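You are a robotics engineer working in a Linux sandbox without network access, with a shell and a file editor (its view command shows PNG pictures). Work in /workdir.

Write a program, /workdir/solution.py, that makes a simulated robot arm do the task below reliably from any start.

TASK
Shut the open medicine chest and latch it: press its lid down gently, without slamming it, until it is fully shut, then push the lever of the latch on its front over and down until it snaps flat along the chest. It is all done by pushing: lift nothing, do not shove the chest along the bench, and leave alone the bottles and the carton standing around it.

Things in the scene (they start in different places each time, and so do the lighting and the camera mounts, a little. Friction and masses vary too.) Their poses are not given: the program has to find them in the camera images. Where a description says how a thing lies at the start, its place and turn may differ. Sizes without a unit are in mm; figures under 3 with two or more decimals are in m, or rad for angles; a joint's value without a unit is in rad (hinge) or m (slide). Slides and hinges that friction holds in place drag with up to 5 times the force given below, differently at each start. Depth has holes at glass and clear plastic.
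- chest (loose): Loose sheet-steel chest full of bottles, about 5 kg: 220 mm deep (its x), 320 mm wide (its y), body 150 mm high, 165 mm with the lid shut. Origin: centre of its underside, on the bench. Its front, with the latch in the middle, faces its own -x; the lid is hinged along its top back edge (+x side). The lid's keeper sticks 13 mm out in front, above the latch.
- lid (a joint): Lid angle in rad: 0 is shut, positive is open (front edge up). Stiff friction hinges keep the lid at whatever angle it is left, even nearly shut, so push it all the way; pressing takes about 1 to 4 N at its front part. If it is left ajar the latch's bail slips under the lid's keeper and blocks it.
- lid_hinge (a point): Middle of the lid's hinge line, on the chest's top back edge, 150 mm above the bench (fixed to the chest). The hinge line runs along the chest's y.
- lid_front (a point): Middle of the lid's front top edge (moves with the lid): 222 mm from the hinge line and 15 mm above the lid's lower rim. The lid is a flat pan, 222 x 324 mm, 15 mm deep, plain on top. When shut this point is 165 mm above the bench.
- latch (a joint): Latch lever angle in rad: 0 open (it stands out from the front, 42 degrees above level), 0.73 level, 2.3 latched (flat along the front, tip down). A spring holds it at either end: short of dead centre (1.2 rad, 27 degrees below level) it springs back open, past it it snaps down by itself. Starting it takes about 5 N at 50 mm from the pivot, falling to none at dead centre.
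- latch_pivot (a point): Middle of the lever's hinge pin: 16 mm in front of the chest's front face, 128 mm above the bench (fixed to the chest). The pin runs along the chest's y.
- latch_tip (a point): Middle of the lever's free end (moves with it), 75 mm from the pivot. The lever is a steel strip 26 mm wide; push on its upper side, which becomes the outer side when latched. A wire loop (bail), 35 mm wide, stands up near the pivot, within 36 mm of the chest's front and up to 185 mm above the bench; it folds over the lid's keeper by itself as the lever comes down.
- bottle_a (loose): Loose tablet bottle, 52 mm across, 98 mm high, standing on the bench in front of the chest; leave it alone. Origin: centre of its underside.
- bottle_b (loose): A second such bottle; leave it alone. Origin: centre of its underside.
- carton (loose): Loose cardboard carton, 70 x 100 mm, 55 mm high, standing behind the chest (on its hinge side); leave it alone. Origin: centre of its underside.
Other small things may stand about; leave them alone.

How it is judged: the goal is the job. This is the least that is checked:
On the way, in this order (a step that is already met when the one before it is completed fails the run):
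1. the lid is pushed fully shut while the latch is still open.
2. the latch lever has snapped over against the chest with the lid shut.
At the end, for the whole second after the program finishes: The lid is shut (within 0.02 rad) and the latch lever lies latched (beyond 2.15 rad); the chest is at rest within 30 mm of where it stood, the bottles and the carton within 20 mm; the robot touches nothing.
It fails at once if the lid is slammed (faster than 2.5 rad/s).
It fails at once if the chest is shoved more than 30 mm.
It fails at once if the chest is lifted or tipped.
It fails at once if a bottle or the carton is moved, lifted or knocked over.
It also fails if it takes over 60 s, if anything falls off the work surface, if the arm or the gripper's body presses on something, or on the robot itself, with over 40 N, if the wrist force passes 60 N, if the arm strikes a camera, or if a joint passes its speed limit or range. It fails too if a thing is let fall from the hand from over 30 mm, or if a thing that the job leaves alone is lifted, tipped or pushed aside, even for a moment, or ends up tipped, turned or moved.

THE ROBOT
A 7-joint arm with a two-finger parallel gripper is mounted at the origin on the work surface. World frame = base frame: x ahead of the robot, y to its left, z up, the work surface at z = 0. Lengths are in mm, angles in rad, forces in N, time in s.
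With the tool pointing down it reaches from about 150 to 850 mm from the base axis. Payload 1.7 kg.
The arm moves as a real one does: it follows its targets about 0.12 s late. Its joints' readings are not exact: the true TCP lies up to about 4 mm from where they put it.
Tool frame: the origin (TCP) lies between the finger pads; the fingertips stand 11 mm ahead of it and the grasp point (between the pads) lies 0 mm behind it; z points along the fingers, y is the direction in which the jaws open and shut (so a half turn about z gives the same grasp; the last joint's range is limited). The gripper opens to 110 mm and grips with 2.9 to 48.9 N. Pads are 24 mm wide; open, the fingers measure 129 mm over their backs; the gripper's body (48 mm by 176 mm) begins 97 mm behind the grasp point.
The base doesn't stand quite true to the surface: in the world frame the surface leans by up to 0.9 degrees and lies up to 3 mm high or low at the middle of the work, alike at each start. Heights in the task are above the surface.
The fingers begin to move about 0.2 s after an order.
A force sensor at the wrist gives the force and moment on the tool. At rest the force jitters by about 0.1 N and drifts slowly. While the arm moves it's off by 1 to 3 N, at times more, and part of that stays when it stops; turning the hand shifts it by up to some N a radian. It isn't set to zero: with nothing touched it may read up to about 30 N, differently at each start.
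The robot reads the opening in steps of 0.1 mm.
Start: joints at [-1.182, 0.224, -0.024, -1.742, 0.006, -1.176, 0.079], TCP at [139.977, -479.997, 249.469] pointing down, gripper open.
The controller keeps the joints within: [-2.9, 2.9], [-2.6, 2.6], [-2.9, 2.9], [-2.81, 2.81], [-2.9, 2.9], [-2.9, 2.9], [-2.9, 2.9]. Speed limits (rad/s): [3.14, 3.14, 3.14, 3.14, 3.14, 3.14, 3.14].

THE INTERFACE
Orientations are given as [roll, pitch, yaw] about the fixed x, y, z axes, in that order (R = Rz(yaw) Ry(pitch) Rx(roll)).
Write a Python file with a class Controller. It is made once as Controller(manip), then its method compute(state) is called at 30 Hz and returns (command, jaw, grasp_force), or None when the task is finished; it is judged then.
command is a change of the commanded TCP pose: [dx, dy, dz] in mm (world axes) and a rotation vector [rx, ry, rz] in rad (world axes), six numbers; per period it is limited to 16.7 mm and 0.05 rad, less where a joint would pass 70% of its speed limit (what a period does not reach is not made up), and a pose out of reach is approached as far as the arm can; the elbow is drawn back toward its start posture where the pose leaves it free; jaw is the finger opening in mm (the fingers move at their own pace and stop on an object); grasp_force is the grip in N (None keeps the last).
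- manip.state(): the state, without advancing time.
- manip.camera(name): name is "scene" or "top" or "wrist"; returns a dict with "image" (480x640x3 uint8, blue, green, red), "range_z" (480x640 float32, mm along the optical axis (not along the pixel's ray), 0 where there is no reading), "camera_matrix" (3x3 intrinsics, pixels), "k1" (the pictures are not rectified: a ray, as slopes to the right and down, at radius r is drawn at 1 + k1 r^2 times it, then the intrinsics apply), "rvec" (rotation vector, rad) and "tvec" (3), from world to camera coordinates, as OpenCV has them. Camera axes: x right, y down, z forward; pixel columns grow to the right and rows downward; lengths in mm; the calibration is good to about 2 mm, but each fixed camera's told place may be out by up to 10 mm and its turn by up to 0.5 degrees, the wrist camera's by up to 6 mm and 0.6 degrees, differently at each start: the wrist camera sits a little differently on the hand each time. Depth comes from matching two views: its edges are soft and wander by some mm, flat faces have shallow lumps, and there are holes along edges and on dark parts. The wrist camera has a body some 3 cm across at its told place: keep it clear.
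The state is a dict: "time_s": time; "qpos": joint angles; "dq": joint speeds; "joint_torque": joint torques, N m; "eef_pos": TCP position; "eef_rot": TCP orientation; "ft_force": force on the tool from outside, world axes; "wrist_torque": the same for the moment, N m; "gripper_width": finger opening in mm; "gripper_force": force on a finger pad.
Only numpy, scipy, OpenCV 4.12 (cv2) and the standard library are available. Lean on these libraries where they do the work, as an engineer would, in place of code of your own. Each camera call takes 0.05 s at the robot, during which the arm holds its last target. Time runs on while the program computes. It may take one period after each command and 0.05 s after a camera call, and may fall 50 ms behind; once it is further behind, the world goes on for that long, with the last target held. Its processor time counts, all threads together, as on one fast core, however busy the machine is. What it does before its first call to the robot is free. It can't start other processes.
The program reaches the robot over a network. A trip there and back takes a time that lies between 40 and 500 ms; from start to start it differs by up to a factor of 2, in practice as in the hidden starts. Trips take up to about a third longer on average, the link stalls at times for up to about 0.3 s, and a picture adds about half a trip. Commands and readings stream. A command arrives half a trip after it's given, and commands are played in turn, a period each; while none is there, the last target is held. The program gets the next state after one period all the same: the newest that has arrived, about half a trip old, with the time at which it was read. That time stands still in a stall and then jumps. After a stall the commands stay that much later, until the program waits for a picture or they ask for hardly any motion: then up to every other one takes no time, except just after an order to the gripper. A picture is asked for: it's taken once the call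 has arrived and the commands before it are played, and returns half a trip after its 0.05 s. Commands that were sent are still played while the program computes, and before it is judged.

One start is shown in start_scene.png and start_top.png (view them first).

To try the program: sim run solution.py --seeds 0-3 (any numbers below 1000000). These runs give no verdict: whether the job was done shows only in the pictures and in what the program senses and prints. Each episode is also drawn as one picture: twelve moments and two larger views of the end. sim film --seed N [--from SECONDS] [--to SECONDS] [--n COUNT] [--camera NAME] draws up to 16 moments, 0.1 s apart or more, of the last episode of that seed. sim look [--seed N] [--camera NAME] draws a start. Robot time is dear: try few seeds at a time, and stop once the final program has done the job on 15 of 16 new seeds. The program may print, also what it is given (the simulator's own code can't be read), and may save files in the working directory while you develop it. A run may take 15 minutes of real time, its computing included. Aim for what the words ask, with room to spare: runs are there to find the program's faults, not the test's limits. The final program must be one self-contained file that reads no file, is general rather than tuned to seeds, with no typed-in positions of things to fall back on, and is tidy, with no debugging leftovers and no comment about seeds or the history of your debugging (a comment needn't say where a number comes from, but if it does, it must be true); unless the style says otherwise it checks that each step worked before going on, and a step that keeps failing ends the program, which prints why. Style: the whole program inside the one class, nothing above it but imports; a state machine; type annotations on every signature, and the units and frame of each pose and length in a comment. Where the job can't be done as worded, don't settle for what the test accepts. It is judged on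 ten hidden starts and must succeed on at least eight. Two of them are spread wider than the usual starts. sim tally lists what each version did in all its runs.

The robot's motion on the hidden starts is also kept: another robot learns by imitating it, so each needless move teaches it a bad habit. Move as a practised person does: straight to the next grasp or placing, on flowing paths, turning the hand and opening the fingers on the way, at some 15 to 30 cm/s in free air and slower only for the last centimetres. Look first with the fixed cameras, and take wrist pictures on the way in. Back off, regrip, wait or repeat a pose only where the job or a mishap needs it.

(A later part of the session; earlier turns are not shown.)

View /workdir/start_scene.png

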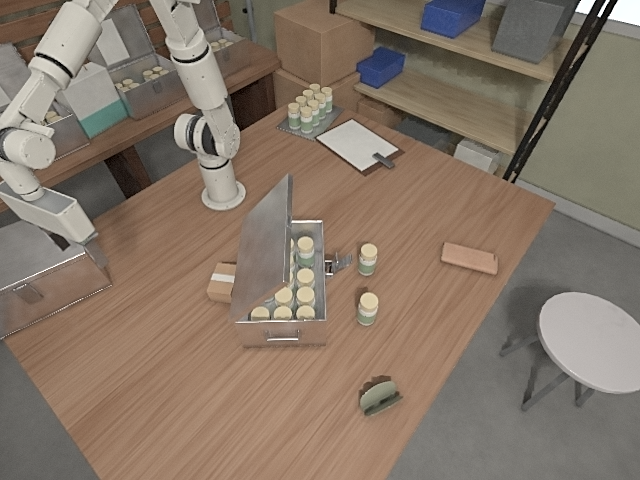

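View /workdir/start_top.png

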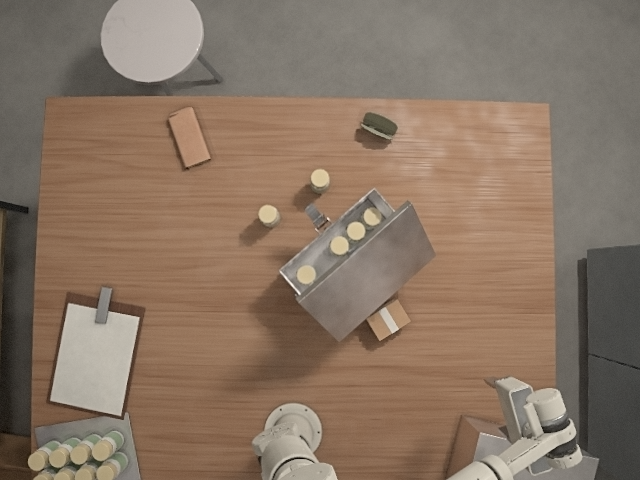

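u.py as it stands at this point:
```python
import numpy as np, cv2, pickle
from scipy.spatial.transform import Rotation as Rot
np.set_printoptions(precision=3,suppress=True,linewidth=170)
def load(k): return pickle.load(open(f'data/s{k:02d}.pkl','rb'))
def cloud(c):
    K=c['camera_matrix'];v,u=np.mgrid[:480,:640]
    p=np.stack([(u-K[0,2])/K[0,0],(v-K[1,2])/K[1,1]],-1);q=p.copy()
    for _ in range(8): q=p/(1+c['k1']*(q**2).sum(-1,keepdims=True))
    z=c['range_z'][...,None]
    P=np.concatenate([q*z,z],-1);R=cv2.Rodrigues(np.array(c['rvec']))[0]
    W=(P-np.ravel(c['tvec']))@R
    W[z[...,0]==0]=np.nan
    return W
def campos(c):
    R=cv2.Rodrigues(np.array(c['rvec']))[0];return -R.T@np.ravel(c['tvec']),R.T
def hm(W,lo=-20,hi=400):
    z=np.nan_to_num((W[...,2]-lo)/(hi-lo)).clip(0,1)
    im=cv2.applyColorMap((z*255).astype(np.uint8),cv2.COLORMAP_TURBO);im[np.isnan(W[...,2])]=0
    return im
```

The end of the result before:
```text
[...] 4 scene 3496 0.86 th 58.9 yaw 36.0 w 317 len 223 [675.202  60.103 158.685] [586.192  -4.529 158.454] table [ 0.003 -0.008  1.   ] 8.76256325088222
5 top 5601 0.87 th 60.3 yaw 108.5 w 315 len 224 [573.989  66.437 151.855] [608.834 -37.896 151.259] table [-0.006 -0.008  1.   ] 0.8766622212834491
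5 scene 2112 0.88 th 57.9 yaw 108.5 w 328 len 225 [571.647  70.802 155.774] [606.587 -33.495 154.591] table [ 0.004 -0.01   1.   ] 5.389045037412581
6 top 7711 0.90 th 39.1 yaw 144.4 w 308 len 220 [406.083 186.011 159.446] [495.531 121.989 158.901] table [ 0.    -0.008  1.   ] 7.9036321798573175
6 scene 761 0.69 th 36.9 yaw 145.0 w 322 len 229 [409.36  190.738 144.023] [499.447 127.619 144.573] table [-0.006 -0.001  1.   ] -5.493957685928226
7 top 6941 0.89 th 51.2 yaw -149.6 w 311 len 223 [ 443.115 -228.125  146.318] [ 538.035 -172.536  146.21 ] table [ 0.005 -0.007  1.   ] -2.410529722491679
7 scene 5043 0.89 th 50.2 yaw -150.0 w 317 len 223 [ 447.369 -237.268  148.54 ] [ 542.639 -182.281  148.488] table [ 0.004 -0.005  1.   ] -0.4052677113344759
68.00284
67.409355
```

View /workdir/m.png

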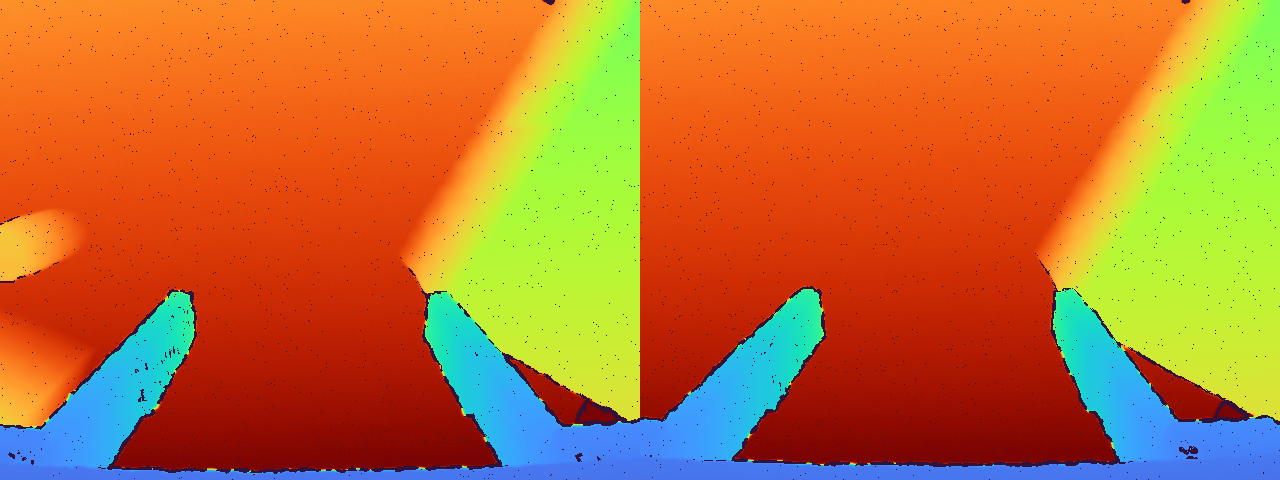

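```bash
cd /workdir; mkdir -p ex; cat > ex1.py <<'E'
import numpy as np, cv2, pickle, os
from scipy.spatial.transform import Rotation as Rot
def cloud(c):
    K=c['camera_matrix'];v,u=np.mgrid[:480:2,:640:2]
    p=np.stack([(u-K[0,2])/K[0,0],(v-K[1,2])/K[1,1]],-1);q=p.copy()
    for _ in range(4): q=p/(1+c['k1']*(q**2).sum(-1,keepdims=True))
    z=c['range_z'][::2,::2,None]
    P=np.concatenate([q*z,z],-1);R=cv2.Rodrigues(np.array(c['rvec']))[0]
    W=(P-np.ravel(c['tvec']))@R
    W[z[...,0]==0]=np.nan
    return W
def plane(P,tols):
    keep=np.ones(len(P),bool)
    for t in tols:
        c=P[keep].mean(0);n=np.linalg.svd(P[keep]-c,full_matrices=False)[2][2]
        keep=abs((P-c)@n)<t
    return c,n*np.sign(n[2]),keep
class Controller:
    def __init__(s,m):
        s.m=m;s.g=s.run();s.log=[];s.pics={};s.tag=''
    def compute(s,st):
        s.st=st
        try: c=next(s.g)
        except StopIteration:
            pickle.dump((s.log,s.pics,s.info),open(f'ex/e{len(os.listdir("ex")):02d}.pkl','wb'));return None
        s.log.append((s.tag,s.p.copy(),st));return c,0.0,20.0
    def pic(s,name,cam='wrist'): s.pics[name]=(s.m.camera(cam),s.m.state())
    def to(s,p,R=None):
        d=np.r_[p-s.p,0,0,0];s.p=p.copy()
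        if R is not None: d[3:]=(R*s.R.inv()).as_rotvec();s.R=R
        return d
    def go(s,f,T,R1=None):
        n=int(T*30);R0=s.R
        for i in range(1,n+1):
            t=i/n;t=t*t*(3-2*t)
            yield s.to(f(t),None if R1 is None else Rot.from_rotvec(t*(R1*R0.inv()).as_rotvec())*R0)
    def line(s,p,T):
        p0=s.p.copy();yield from s.go(lambda t:p0+t*(p-p0),T)
    def wait(s,n):
        for _ in range(n): yield np.zeros(6)
    def run(s):
        s.p=np.array(s.st['eef_pos']);s.R=Rot.from_euler('xyz',s.st['eef_rot'])
        s.pic('top','top');s.pic('scene','scene');W=cloud(s.pics['top'][0])
        m=(abs(W[...,2])<30)&(W[...,0]>150)&(W[...,0]<850)&(abs(W[...,1])<450)
        c,n,keep=plane(W[m][::3],(12,6,4));h=(W-c)@n
        m=((h>180)&(h<420)&(W[...,0]>200)&(W[...,0]<950)&(abs(W[...,1])<400)).astype(np.uint8)
        N,lab,st,_=cv2.connectedComponentsWithStats(m,connectivity=4)
        P=W[lab==1+st[1:,4].argmax()];c2,n2,kp=plane(P,(20,10,5,4));P=P[kp]
        th=np.arccos(n2@n);y=np.cross(n,n2);y/=np.linalg.norm(y);x=np.cross(y,n);up=np.cross(n2,y)
        a=np.percentile(P@y,[.3,99.7]);hh=150+15*np.cos(th); p0=c2+up*(hh-(c2-c)@n)/(up@n); p0+=y*(a.mean()-p0@y); H=p0-15*n2
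        s.info=(H,x,y,n,th);print(s.info)
        lid=lambda r,t,o=0:H+r*(-x*np.cos(t)+n*np.sin(t))+(15+o)*(x*np.sin(t)+n*np.cos(t))+11*n+12*x
        ph=np.arctan2(-x[1],-x[0]);ys=[(ph+k*np.pi/2+np.pi)%(2*np.pi)-np.pi for k in(-1,0,1)]
        yaw=min(ys,key=lambda a:abs(a+0.6));print('yaw',yaw,ph)
        R1=Rot.from_euler('xyz',[np.pi,0,yaw])
        A=s.p.copy();D=lid(200,th+.25);B=A+[50,50,200];C=D+[0,0,130]
        s.tag='fly';yield from s.go(lambda t:(1-t)**3*A+3*t*(1-t)**2*B+3*t*t*(1-t)*C+t**3*D,3.2,R1)
        s.pic('hover');s.tag='w';yield from s.wait(10)
        s.tag='arc';yield from s.go(lambda t:lid(200-12*t,(th+.25)*(1-t)+.08*t),3.5)
        s.pic('near');s.tag='press';yield from s.wait(10);f0=s.st['ft_force'][2]
        for i in range(200):
            yield s.to(s.p-n*0.2)
            if s.st['ft_force'][2]-f0>22:break
        s.tag='hold';yield from s.wait(10);s.pic('shut');pz=s.p.copy()
        s.tag='up';yield from s.line(s.p+n*45,1.0);s.pic('up')
        ch=lambda u,z:H-x*(220+u)+n*(z-150+11)
        s.tag='over';yield from s.line(ch(66,205),1.0);yield from s.wait(5);s.pic('over')
        s.tag='lever';yield from s.line(ch(66,125),2.0);s.pic('level');yield from s.line(ch(62,92),1.5);yield from s.wait(10);s.pic('down')
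        s.tag='out';yield from s.line(ch(80,230),1.0);s.pic('end');s.pic('endtop','top');s.pic('endscene','scene')
E
sim run ex1.py --seeds 0; sim run ex1.py --seeds 4; ls pics
```

```text
seed 0: ran (22.28 s)
  peaks (forces smoothed over 0.04 s; joint_speed as a share of its limit): {'wrist_N': 33.63, 'joint_speed': 0.15}
  printed:
    (array([537.88935677, -73.09860094, 152.13764708]), array([0.15605117, 0.98770093, 0.00974152]), array([-0.98774601,  0.15601894,  0.00398968]), array([ 0.00242075, -0.01024475,  0.99994459]), np.float64(0.9712972329213135))
    yaw -0.15669906400196343 -1.72749539079686
seed 0 drawn, picture: /workdir/pics/film_9_0.png
1 run
seed 4: ran (21.19 s, 0.06 s of it while the program computed)
  peaks (forces smoothed over 0.04 s; joint_speed as a share of its limit): {'wrist_N': 31.04, 'joint_speed': 0.3}
  printed:
    (array([671.99688155,  64.24497374, 148.79453253]), array([0.8082385 , 0.58884962, 0.00257803]), array([-0.58884743,  0.80819743,  0.00869592]), array([ 0.00303703, -0.00854644,  0.99995887]), np.float64(1.0294662335578584))
    yaw -0.9411591141261364 -2.511955440921033
seed 4 drawn, picture: /workdir/pics/film_10_4.png
1 run
film_10_4.png
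film_9_0.png
look_1.png
look_10.png
look_11.png
look_12.png
look_13.png
look_2.png
look_3.png
look_4.png
look_5.png
look_6.png
look_7.png
look_8.png
look_9.png
```

View /workdir/pics/film_9_0.png

```bash
cd /workdir; cat > a1.py <<'E'
from u import *
rows=[]
for e in (0,1):
    log,pics,info=pickle.load(open(f'ex/e{e:02d}.pkl','rb'));H,x,y,n,th=info;M=np.array([-x,y,n])
    f0=log[0][2]['ft_force']
    for i,(t,p,s) in enumerate(log):
        if i%6==0 and t not in('fly',) or (t=='press' and i%3==0): print(t,'%.2f'%s['time_s'],(M@(p-H)+[-220,0,139]).round(1),(M@(s['eef_pos']-p)).round(1),(M@(s['ft_force']-f0)).round(1))
    names=['hover','near','shut','over','level','down','end']
    for nm in names:
        c=pics[nm][0];rows.append(c['image']);rows.append(hm(cloud(c),-20,250))
cv2.imwrite('m.png',np.vstack([np.hstack(rows[i:i+4]) for i in range(0,28,4)])[::1,::1][:1920])
cv2.imwrite('m2.png',np.vstack([np.hstack(rows[i:i+4]) for i in range(0,28,4)])[1920:])
E
python3 a1.py
```

View /workdir/m.png

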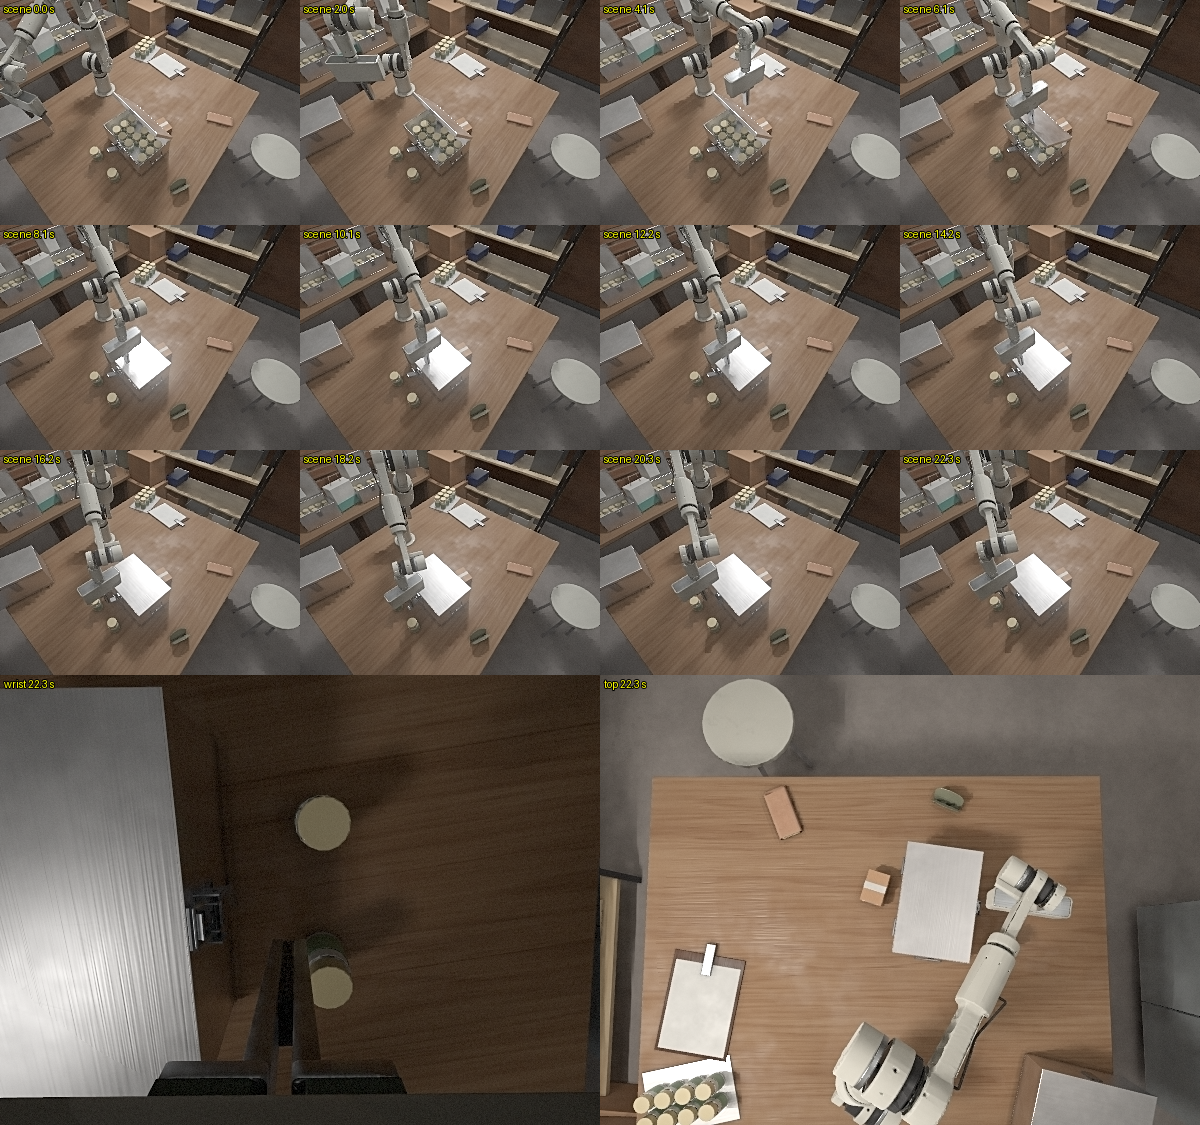

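```text
w 3.57 [-177.6   -0.   343. ] [1.  0.4 8.3] [ 2.8  3.3 -0.4]
w 4.03 [-177.6   -0.   343. ] [ 0.2 -0.   0.6] [ 1.6  3.7 -0. ]
arc 4.22 [-177.1   -0.   342.9] [-0.   0.4  0.2] [2.  3.3 0. ]
arc 4.42 [-173.1    0.   341.5] [-4.   0.   1.9] [ 1.7  3.7 -0.4]
arc 4.62 [-165.8   -0.   338.6] [-8.4 -0.1  3.8] [ 2.   3.6 -0.1]
arc 4.82 [-155.7   -0.   334.1] [-11.9  -0.2   6. ] [ 2.   3.5 -0.5]
arc 5.03 [-143.6   -0.   327.8] [-14.6  -0.8   8.8] [ 1.9  3.2 -0.4]
arc 5.22 [-130.2   -0.   319.5] [-16.9  -0.4  10.7] [2.7 2.4 0.2]
arc 5.42 [-116.3    0.   309.2] [-17.7  -0.2  13.4] [ 1.3  4.  -1.1]
arc 5.62 [-102.6   -0.   297. ] [-17.1  -0.4  16.5] [0.7 5.3 5.4]
arc 5.81 [-89.7  -0.  283.1] [-16.5  -0.7  19.8] [1.7 3.1 5.8]
arc 6.02 [-78.3   0.  268.1] [-13.9  -0.8  21. ] [1.7 3.3 5.5]
arc 6.22 [-68.6  -0.  252.4] [-11.6  -0.8  21.7] [4.5 2.6 5.3]
arc 6.42 [-60.8  -0.  236.7] [-9.6 -0.4 21. ] [2.9 4.  3.7]
arc 6.62 [-55.    0.  221.7] [-7.3 -0.1 20. ] [3.1 3.1 4.1]
arc 6.83 [-50.9  -0.  208.1] [-4.8  0.  17.6] [3.9 2.2 3.8]
arc 7.02 [-48.3  -0.  196.6] [-3.2  0.1 15.7] [4.2 3.4 3.7]
arc 7.22 [-46.8  -0.  187.7] [-1.7  0.1 12. ] [3.5 3.2 3.1]
arc 7.42 [-46.  -0. 182.] [-0.3  0.1  8.2] [3.8 3.7 3.1]
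arc 7.62 [-45.8  -0.  180. ] [0.6 0.1 3.7] [3.6 3.1 2.2]
press 7.93 [-45.8  -0.  180. ] [0.5 0.1 0.6] [3.5 3.4 2.7]
press 8.03 [-45.8  -0.  180. ] [0.4 0.1 0.6] [3.9 3.7 2.7]
press 8.12 [-45.8  -0.  180. ] [0.2 0.1 0.6] [3.5 3.6 2.7]
press 8.22 [-45.8   0.  179.6] [0.2 0.1 0.9] [3.7 3.3 3. ]
press 8.33 [-45.8   0.  179. ] [0.2 0.1 1.3] [4.2 2.7 3. ]
press 8.43 [-45.8   0.  178.4] [0.2 0.1 1.7] [4.1 3.3 3. ]
press 8.53 [-45.8   0.  177.8] [0.3 0.1 1.9] [3.6 3.7 2.8]
press 8.62 [-45.8   0.  177.2] [0.3 0.1 2.1] [4.1 4.4 2.7]
press 8.73 [-45.8   0.  176.6] [0.4 0.  2.1] [3.5 4.3 3.1]
press 8.83 [-45.8   0.  176. ] [ 0.3 -0.1  2.1] [3.7 4.7 2.6]
press 8.93 [-45.8   0.  175.4] [ 0.3 -0.1  2.1] [3.8 4.7 3.1]
press 9.02 [-45.8   0.  174.8] [ 0.3 -0.1  2.2] [4.1 4.6 3.1]
press 9.13 [-45.8   0.  174.2] [ 0.3 -0.2  2.1] [4.2 4.4 3. ]
press 9.22 [-45.8   0.  173.6] [ 0.3 -0.2  2.1] [4.3 4.5 2.7]
press 9.32 [-45.8   0.  173. ] [ 0.4 -0.2  2.1] [4.  4.1 3. ]
press 9.43 [-45.8   0.  172.4] [ 0.3 -0.3  2.1] [4.1 4.1 3.1]
press 9.53 [-45.8   0.  171.8] [ 0.3 -0.3  2.2] [4.2 3.8 2.7]
press 9.63 [-45.8   0.  171.2] [ 0.3 -0.3  2.2] [4.4 3.4 2.9]
press 9.73 [-45.8   0.  170.6] [ 0.3 -0.3  2.3] [4.6 3.6 2.8]
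press 9.83 [-45.8   0.  170. ] [ 0.3 -0.3  2.3] [4.4 3.4 3.1]
press 9.93 [-45.8   0.  169.4] [ 0.2 -0.3  2.4] [4.4 3.3 2.9]
press 10.03 [-45.8   0.  168.8] [ 0.3 -0.3  2.3] [4.1 3.3 2.7]
press 10.12 [-45.8   0.  168.2] [ 0.2 -0.3  2.4] [3.9 3.1 2.8]
press 10.23 [-45.8   0.  167.6] [ 0.2 -0.2  2.3] [4.1 3.4 2.9]
press 10.32 [-45.8   0.  167. ] [ 0.3 -0.2  2.3] [4.4 2.7 3. ]
press 10.42 [-45.8   0.  166.4] [ 0.2 -0.2  2.4] [4.2 2.9 3.2]
press 10.53 [-45.8   0.  165.8] [ 0.3 -0.2  2.3] [4.  2.8 3. ]
press 10.63 [-45.8   0.  165.2] [ 0.3 -0.2  2.3] [4.5 2.4 3.1]
press 10.72 [-45.8   0.  164.6] [ 0.3 -0.2  2.4] [4.4 2.6 3.5]
press 10.82 [-45.8   0.  164. ] [ 0.3 -0.2  2.4] [4.6 2.8 3.1]
press 10.93 [-45.8   0.  163.4] [ 0.4 -0.2  2.3] [4.5 2.6 2.9]
press 11.03 [-45.8   0.  162.8] [ 0.4 -0.2  2.4] [4.5 2.5 3.1]
press 11.13 [-45.8   0.  162.2] [ 0.3 -0.1  2.3] [4.7 2.8 3. ]
press 11.22 [-45.8   0.  161.6] [ 0.3 -0.1  2.8] [3.7 4.1 6.3]
press 11.32 [-45.8   0.  161. ] [ 0.4 -0.2  3.3] [3.5 4.9 9.4]
press 11.43 [-45.8   0.  160.4] [ 0.4 -0.2  3.9] [ 2.7  5.9 12.7]
press 11.53 [-45.8   0.  159.8] [ 0.4 -0.2  4.5] [ 2.3  6.9 15.8]
press 11.63 [-45.8   0.  159.2] [ 0.4 -0.2  5. ] [ 1.8  7.9 18.8]
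press 11.72 [-45.8   0.  158.6] [ 0.4 -0.2  5.6] [ 1.3  8.7 21.3]
press 11.82 [-45.8   0.  158. ] [ 0.4 -0.2  6.2] [ 0.9  9.5 23.7]
hold 12.02 [-45.8   0.  157.8] [ 0.4 -0.2  6.3] [-0.3 11.3 29.5]
up 12.23 [-45.8   0.  157.9] [ 0.4 -0.2  6.1] [-0.9 12.4 32.1]
up 12.64 [-45.8   0.  164. ] [ 0.4 -0.2  0.1] [-0.7 12.2 31.7]
up 12.83 [-45.8   0.  175.8] [  0.3  -0.1 -11.5] [3.7 4.2 8. ]
up 13.03 [-45.8   0.  189.1] [ -0.9   1.6 -18.6] [2.4 3.1 0.1]
up 13.22 [-45.8   0.  199.4] [ -0.6   0.1 -14.4] [ 2.2  3.6 -0.1]
over 13.43 [-45.4   0.  202.8] [-0.6 -0.2 -5. ] [1.4 4.3 0.6]
over 13.83 [-30.4   0.  203.1] [-15.1   0.    0.2] [ 2.1  3.6 -0.4]
over 14.03 [ -1.    0.  203.7] [-35.3  -0.7   0.8] [0.9 4.2 0.3]
over 14.24 [ 31.9   0.  204.3] [-39.1  -0.3   0.1] [ 2.1  3.9 -0.6]
over 14.44 [ 57.7   0.  204.8] [-31.5  -0.1  -0.1] [ 1.4  3.5 -2. ]
over 14.63 [ 66.  -0. 205.] [-13.1   0.    0.1] [ 2.6  3.2 -0.6]
lever 15.06 [ 66.   -0.  204.7] [-0.1 -0.2  0.6] [1.7 3.6 0.1]
lever 15.26 [ 66.   -0.  201.1] [ 0.  -0.2  4.3] [ 2.   3.6 -0. ]
lever 15.47 [ 66.   0. 194.] [ 0.4 -0.6  9.8] [2.  3.7 0. ]
lever 15.65 [ 66.   -0.  184.3] [ 0.3 -0.2 13.1] [ 2.5  2.3 -0.4]
lever 15.85 [ 66.  -0. 173.] [ 0.3 -0.1 15.3] [ 1.8  3.5 -0.1]
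lever 16.07 [ 66.   0. 161.] [ 1.8 -0.2 16.3] [5.7 4.5 7.6]
lever 16.26 [ 66.   -0.  149.4] [ 7.6 -0.3 19.8] [13.4  5.2 11.8]
lever 16.40 [ 66.  -0. 139.] [ 4.  -0.2 20.1] [3.8 4.3 5.2]
lever 16.67 [ 66.   -0.  130.9] [ 3.2 -0.1 15.1] [4.1 4.  5.8]
lever 16.87 [ 66.   0. 126.] [ 3.  -0.1 10.9] [5.1 2.7 4.9]
lever 17.33 [ 66.    0.  124.8] [1.1 0.2 0.9] [6.5 3.2 3.8]
lever 17.53 [ 65.7  -0.  122.2] [1.  0.1 3.3] [6.7 3.7 3.4]
lever 17.73 [ 65.1   0.  117.4] [1.  0.1 6.3] [6.6 4.7 3.4]
lever 17.93 [ 64.3  -0.  111.2] [0.7 0.1 7.6] [5.  3.9 2.7]
lever 18.13 [ 63.5   0.  104.7] [-0.4  0.   7.8] [2.4 4.3 0.6]
lever 18.33 [62.8  0.  98.7] [-0.6 -0.4  7.4] [2.3 3.1 0.5]
lever 18.52 [62.3  0.  94.1] [-0.  -0.4  6.4] [2.2 3.5 0.2]
lever 18.72 [62.  0. 92.] [ 0.3 -0.5  5.2] [1.8 3.5 0.1]
lever 18.93 [62.  0. 92.] [ 0.  -0.2  1.4] [ 1.8  3.  -0.5]
out 19.13 [62.1  0.  92.4] [ 0.1 -0.2  0.1] [ 2.2  3.1 -0.1]
out 19.53 [ 64.5  -0.  111. ] [ -2.2  -0.2 -18.5] [ 2.   3.2 -0.2]
out 19.74 [ 69.2   0.  147.3] [ -5.6   1.3 -42.7] [ 2.   4.5 -0.7]
out 19.94 [ 74.5   0.  187.9] [ -6.    0.2 -48.5] [ 2.9  4.1 -0.7]
out 20.14 [ 78.7   0.  219.8] [ -4.6  -0.1 -39.4] [ 3.5  2.6 -0.3]
w 3.48 [-188.9   -0.   345.9] [ 0.9 -0.8  6.8] [-0.9 -1.1 -0.5]
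w 3.88 [-188.9   -0.   345.9] [ 0.3 -0.   0.5] [-0.7 -0.1 -0.2]
arc 3.97 [-188.4    0.   345.7] [ 0.1 -0.   0.2] [-0.4 -0.6 -0.3]
arc 4.27 [-184.1   -0.   344.5] [-4.6 -0.1  1.8] [-0.5 -0.7 -0.2]
arc 4.47 [-176.2    0.   342. ] [-12.1  -0.4   4.2] [-0.5 -0.4 -0. ]
arc 4.67 [-165.4   -0.   337.9] [-19.6  -0.7   6.7] [-1.3 -0.8 -0.1]
arc 4.88 [-152.3   -0.   331.9] [-24.6  -0.4  10.6] [-1.7 -0.2  1. ]
arc 5.08 [-137.8    0.   323.9] [-28.3  -0.3  14.9] [-1.1  0.7 -0.2]
arc 5.28 [-122.7    0.   313.7] [-30.4  -0.3  19.3] [-0.5 -0.9  0.6]
arc 5.47 [-107.8   -0.   301.5] [-32.4  -0.3  24.7] [-3.2 -1.1  2.9]
arc 5.67 [-93.8  -0.  287.4] [-30.1  -0.3  28.7] [-1.4 -1.1  6.3]
arc 5.87 [-81.3  -0.  271.9] [-28.   -0.4  32.5] [-0.1 -0.9  5. ]
arc 6.08 [-70.7  -0.  255.7] [-23.4  -0.5  34. ] [-0.5 -0.   4.9]
arc 6.28 [-62.2  -0.  239.4] [-19.4  -0.6  34.5] [ 1.1 -0.5  4.1]
arc 6.47 [-55.8  -0.  223.7] [-15.1  -0.5  33.7] [ 1.4 -1.7  3.4]
arc 6.67 [-51.4  -0.  209.5] [-11.   -0.5  31.9] [ 0.9 -1.7  3.8]
arc 6.88 [-48.5  -0.  197.4] [-7.5 -0.3 28.7] [ 0.6 -1.1  2.9]
arc 7.08 [-46.8   0.  188.1] [-4.5 -0.2 23.1] [ 2.  -1.1  3.4]
arc 7.26 [-46.   -0.  182.1] [-2.6 -0.2 17.6] [ 1.3 -0.6  3.3]
arc 7.47 [-45.8   0.  180. ] [-0.9 -0.2  9.2] [ 1.5 -0.5  3.3]
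press 7.93 [-45.8   0.  180. ] [ 0.2 -0.2  0.6] [ 1.1 -0.3  2.4]
press 8.03 [-45.8   0.  180. ] [ 0.1 -0.2  0.6] [ 1.  -0.5  2.4]
press 8.13 [-45.8   0.  180. ] [ 0.1 -0.2  0.5] [ 0.6 -0.9  2.3]
press 8.23 [-45.8   0.  179.6] [ 0.1 -0.1  0.7] [-0.3 -1.3  2.4]
press 8.33 [-45.8   0.  179. ] [ 0.2 -0.1  1.2] [-0.5 -1.1  2.3]
press 8.43 [-45.8   0.  178.4] [ 0.2 -0.1  1.7] [-0.2 -1.1  2.4]
press 8.53 [-45.8   0.  177.8] [ 0.2 -0.1  1.8] [ 0.5 -0.8  2.2]
press 8.63 [-45.8   0.  177.2] [ 0.3 -0.2  1.9] [ 1.1 -0.7  2.3]
press 8.73 [-45.8   0.  176.6] [ 0.3 -0.2  2. ] [ 1.3 -0.3  2.5]
press 8.83 [-45.8   0.  176. ] [-0.1 -0.3  2.2] [1.5 0.1 2.5]
press 8.93 [-45.8   0.  175.4] [-0.1 -0.3  2.1] [ 1.3 -0.3  2.8]
press 9.03 [-45.8   0.  174.8] [ 0.  -0.3  2. ] [ 1.5 -0.4  2.7]
press 9.12 [-45.8   0.  174.2] [ 0.1 -0.3  2. ] [ 1.8 -0.6  3.2]
press 9.22 [-45.8   0.  173.6] [ 0.1 -0.3  2. ] [ 1.6 -0.7  3.1]
press 9.33 [-45.8   0.  173. ] [ 0.2 -0.3  1.9] [ 1.7 -0.4  3.1]
press 9.43 [-45.8   0.  172.4] [ 0.2 -0.4  1.9] [ 1.7 -0.   2.8]
press 9.53 [-45.8   0.  171.8] [ 0.2 -0.4  1.9] [ 1.9 -0.5  3.3]
press 9.62 [-45.8   0.  171.2] [ 0.2 -0.4  2. ] [ 1.8 -0.8  3.2]
press 9.73 [-45.8   0.  170.6] [ 0.1 -0.4  1.9] [ 1.9 -0.9  3. ]
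press 9.83 [-45.8   0.  170. ] [ 0.2 -0.4  1.9] [ 1.5 -1.2  2.7]
press 9.93 [-45.8   0.  169.4] [ 0.2 -0.4  1.9] [ 1.9 -1.2  2.9]
press 10.03 [-45.8   0.  168.8] [ 0.2 -0.4  1.9] [ 2.2 -0.9  2.6]
press 10.13 [-45.8   0.  168.2] [ 0.1 -0.4  1.9] [ 1.8 -0.8  2.8]
press 10.23 [-45.8   0.  167.6] [ 0.2 -0.4  1.9] [ 1.5 -0.4  2.8]
press 10.33 [-45.8   0.  167. ] [ 0.2 -0.3  1.9] [ 2.2 -0.8  2.7]
press 10.43 [-45.8   0.  166.4] [ 0.2 -0.3  1.9] [ 2.3 -0.6  3. ]
press 10.53 [-45.8   0.  165.8] [ 0.2 -0.4  2.4] [3.1 0.2 7.7]
press 10.63 [-45.8   0.  165.2] [ 0.2 -0.4  2.9] [ 3.9  1.2 10.6]
press 10.72 [-45.8   0.  164.6] [ 0.2 -0.4  3.5] [ 4.5  1.9 13.2]
press 10.82 [-45.8   0.  164. ] [ 0.2 -0.4  4.1] [ 5.2  2.9 16.8]
press 10.93 [-45.8   0.  163.4] [ 0.2 -0.4  4.6] [ 5.8  3.9 19.9]
press 11.03 [-45.8   0.  162.8] [ 0.2 -0.4  5.2] [ 6.6  4.9 23.5]
hold 11.23 [-45.8   0.  162.8] [ 0.2 -0.4  5.1] [ 7.9  6.6 29. ]
up 11.60 [-45.8   0.  163.3] [ 0.2 -0.4  4.5] [ 7.7  6.5 29.5]
up 11.80 [-45.8   0.  170.7] [ 0.2 -0.4 -2.8] [ 7.2  6.  28.8]
up 11.99 [-45.8   0.  183. ] [ -0.    0.1 -14.3] [-0.7 -1.   0.1]
up 12.18 [-45.8   0.  196.1] [ -0.1   0.5 -16.7] [-0.8  0.   0.4]
up 12.40 [-45.8   0.  205.6] [ -0.3   0.1 -10.7] [-0.3 -1.4  0.2]
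over 12.78 [-44.4   0.  207.7] [-1.4 -0.3  0.5] [-0.4 -0.7  0.2]
over 12.97 [-26.2   0.  207.3] [-19.   -0.3   1.3] [-0.9 -0.8  0.6]
over 13.18 [  4.5   0.  206.5] [-33.8  -0.    1.5] [-2.1 -0.6 -0.9]
over 13.38 [ 37.    0.  205.7] [-36.   -0.3   1.7] [-0.7  0.8  0.9]
over 13.57 [ 60.6  -0.  205.1] [-26.8  -0.4   1.5] [-0.3  0.3 -0.7]
over 13.78 [ 66.  -0. 205.] [-7.4 -0.4  1. ] [ 0.8 -0.3 -0.5]
lever 14.14 [ 66.   -0.  204.4] [ 0.  -0.5  1.3] [-0.7 -0.7  0.1]
lever 14.32 [ 66.   -0.  200.1] [ 0.2 -0.5  5.2] [-0.5 -0.6 -0.1]
lever 14.53 [ 66.   -0.  192.5] [ 0.3 -0.5  9.4] [-0.4 -1.   1.1]
lever 14.73 [ 66.   -0.  182.5] [ 0.2 -0.4 12.1] [-0.5 -0.6 -0.2]
lever 14.94 [ 66.  -0. 171.] [ 0.2 -0.3 13.2] [-0.1 -0.4 -0.4]
lever 15.13 [ 66.  -0. 159.] [ 4.9 -0.3 15.6] [14.9  1.3 16.3]
lever 15.33 [ 66.   -0.  147.5] [ 7.7 -1.1 14.6] [13.5 -1.1 10.7]
lever 15.53 [ 66.   -0.  137.5] [ 7.7 -1.2 13.1] [14.6 -1.3  8.8]
lever 15.72 [ 66.   -0.  129.9] [ 2.  -1.1 10.3] [ 2.  -1.   3.8]
lever 15.94 [ 66.   -0.  125.6] [ 1.2 -1.   5.8] [ 2.8 -1.6  3.4]
lever 16.37 [ 65.9  -0.  124.6] [ 0.1 -0.5  1.1] [ 2.6 -2.2  2.5]
lever 16.57 [ 65.6  -0.  121.6] [ 0.4 -0.4  3.8] [ 2.7 -2.5  2.6]
lever 16.77 [ 65.   -0.  116.4] [ 0.6 -0.3  6.3] [ 1.5 -2.6  2.5]
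lever 16.98 [ 64.2   0.  110.1] [ 0.4 -0.3  7.5] [ 0.9 -2.6  2.1]
lever 17.18 [ 63.4   0.  103.6] [0.3 0.3 7.7] [-0.3 -0.6  1.3]
lever 17.38 [62.7  0.  97.8] [0.9 0.4 6.8] [-0.6 -0.7  0.7]
lever 17.57 [62.2  0.  93.6] [0.7 0.  5.2] [-1.2 -0.5  0.4]
lever 17.77 [62.  0. 92.] [ 0.4 -0.2  2.5] [-1.2 -1.1  0.1]
lever 17.98 [62.  0. 92.] [ 0.2 -0.2  0.6] [-0.6 -0.5  0.1]
out 18.34 [62.2  0.  93.8] [-0.1 -0.3 -1.2] [-0.5 -0.7  0.2]
out 18.53 [ 65.2   0.  116.2] [ -2.6   0.1 -23.2] [-0.7 -1.5 -0.5]
out 18.73 [ 70.1   0.  154.1] [ -5.9   1.6 -42. ] [-0.8 -1.5 -0.2]
out 18.94 [ 75.3   0.  194.2] [ -6.9   1.3 -43.5] [-0.  -1.6  0.6]
out 19.14 [ 79.1   0.  223.3] [ -5.8   1.1 -33.7] [-1.  -1.2  0. ]
```

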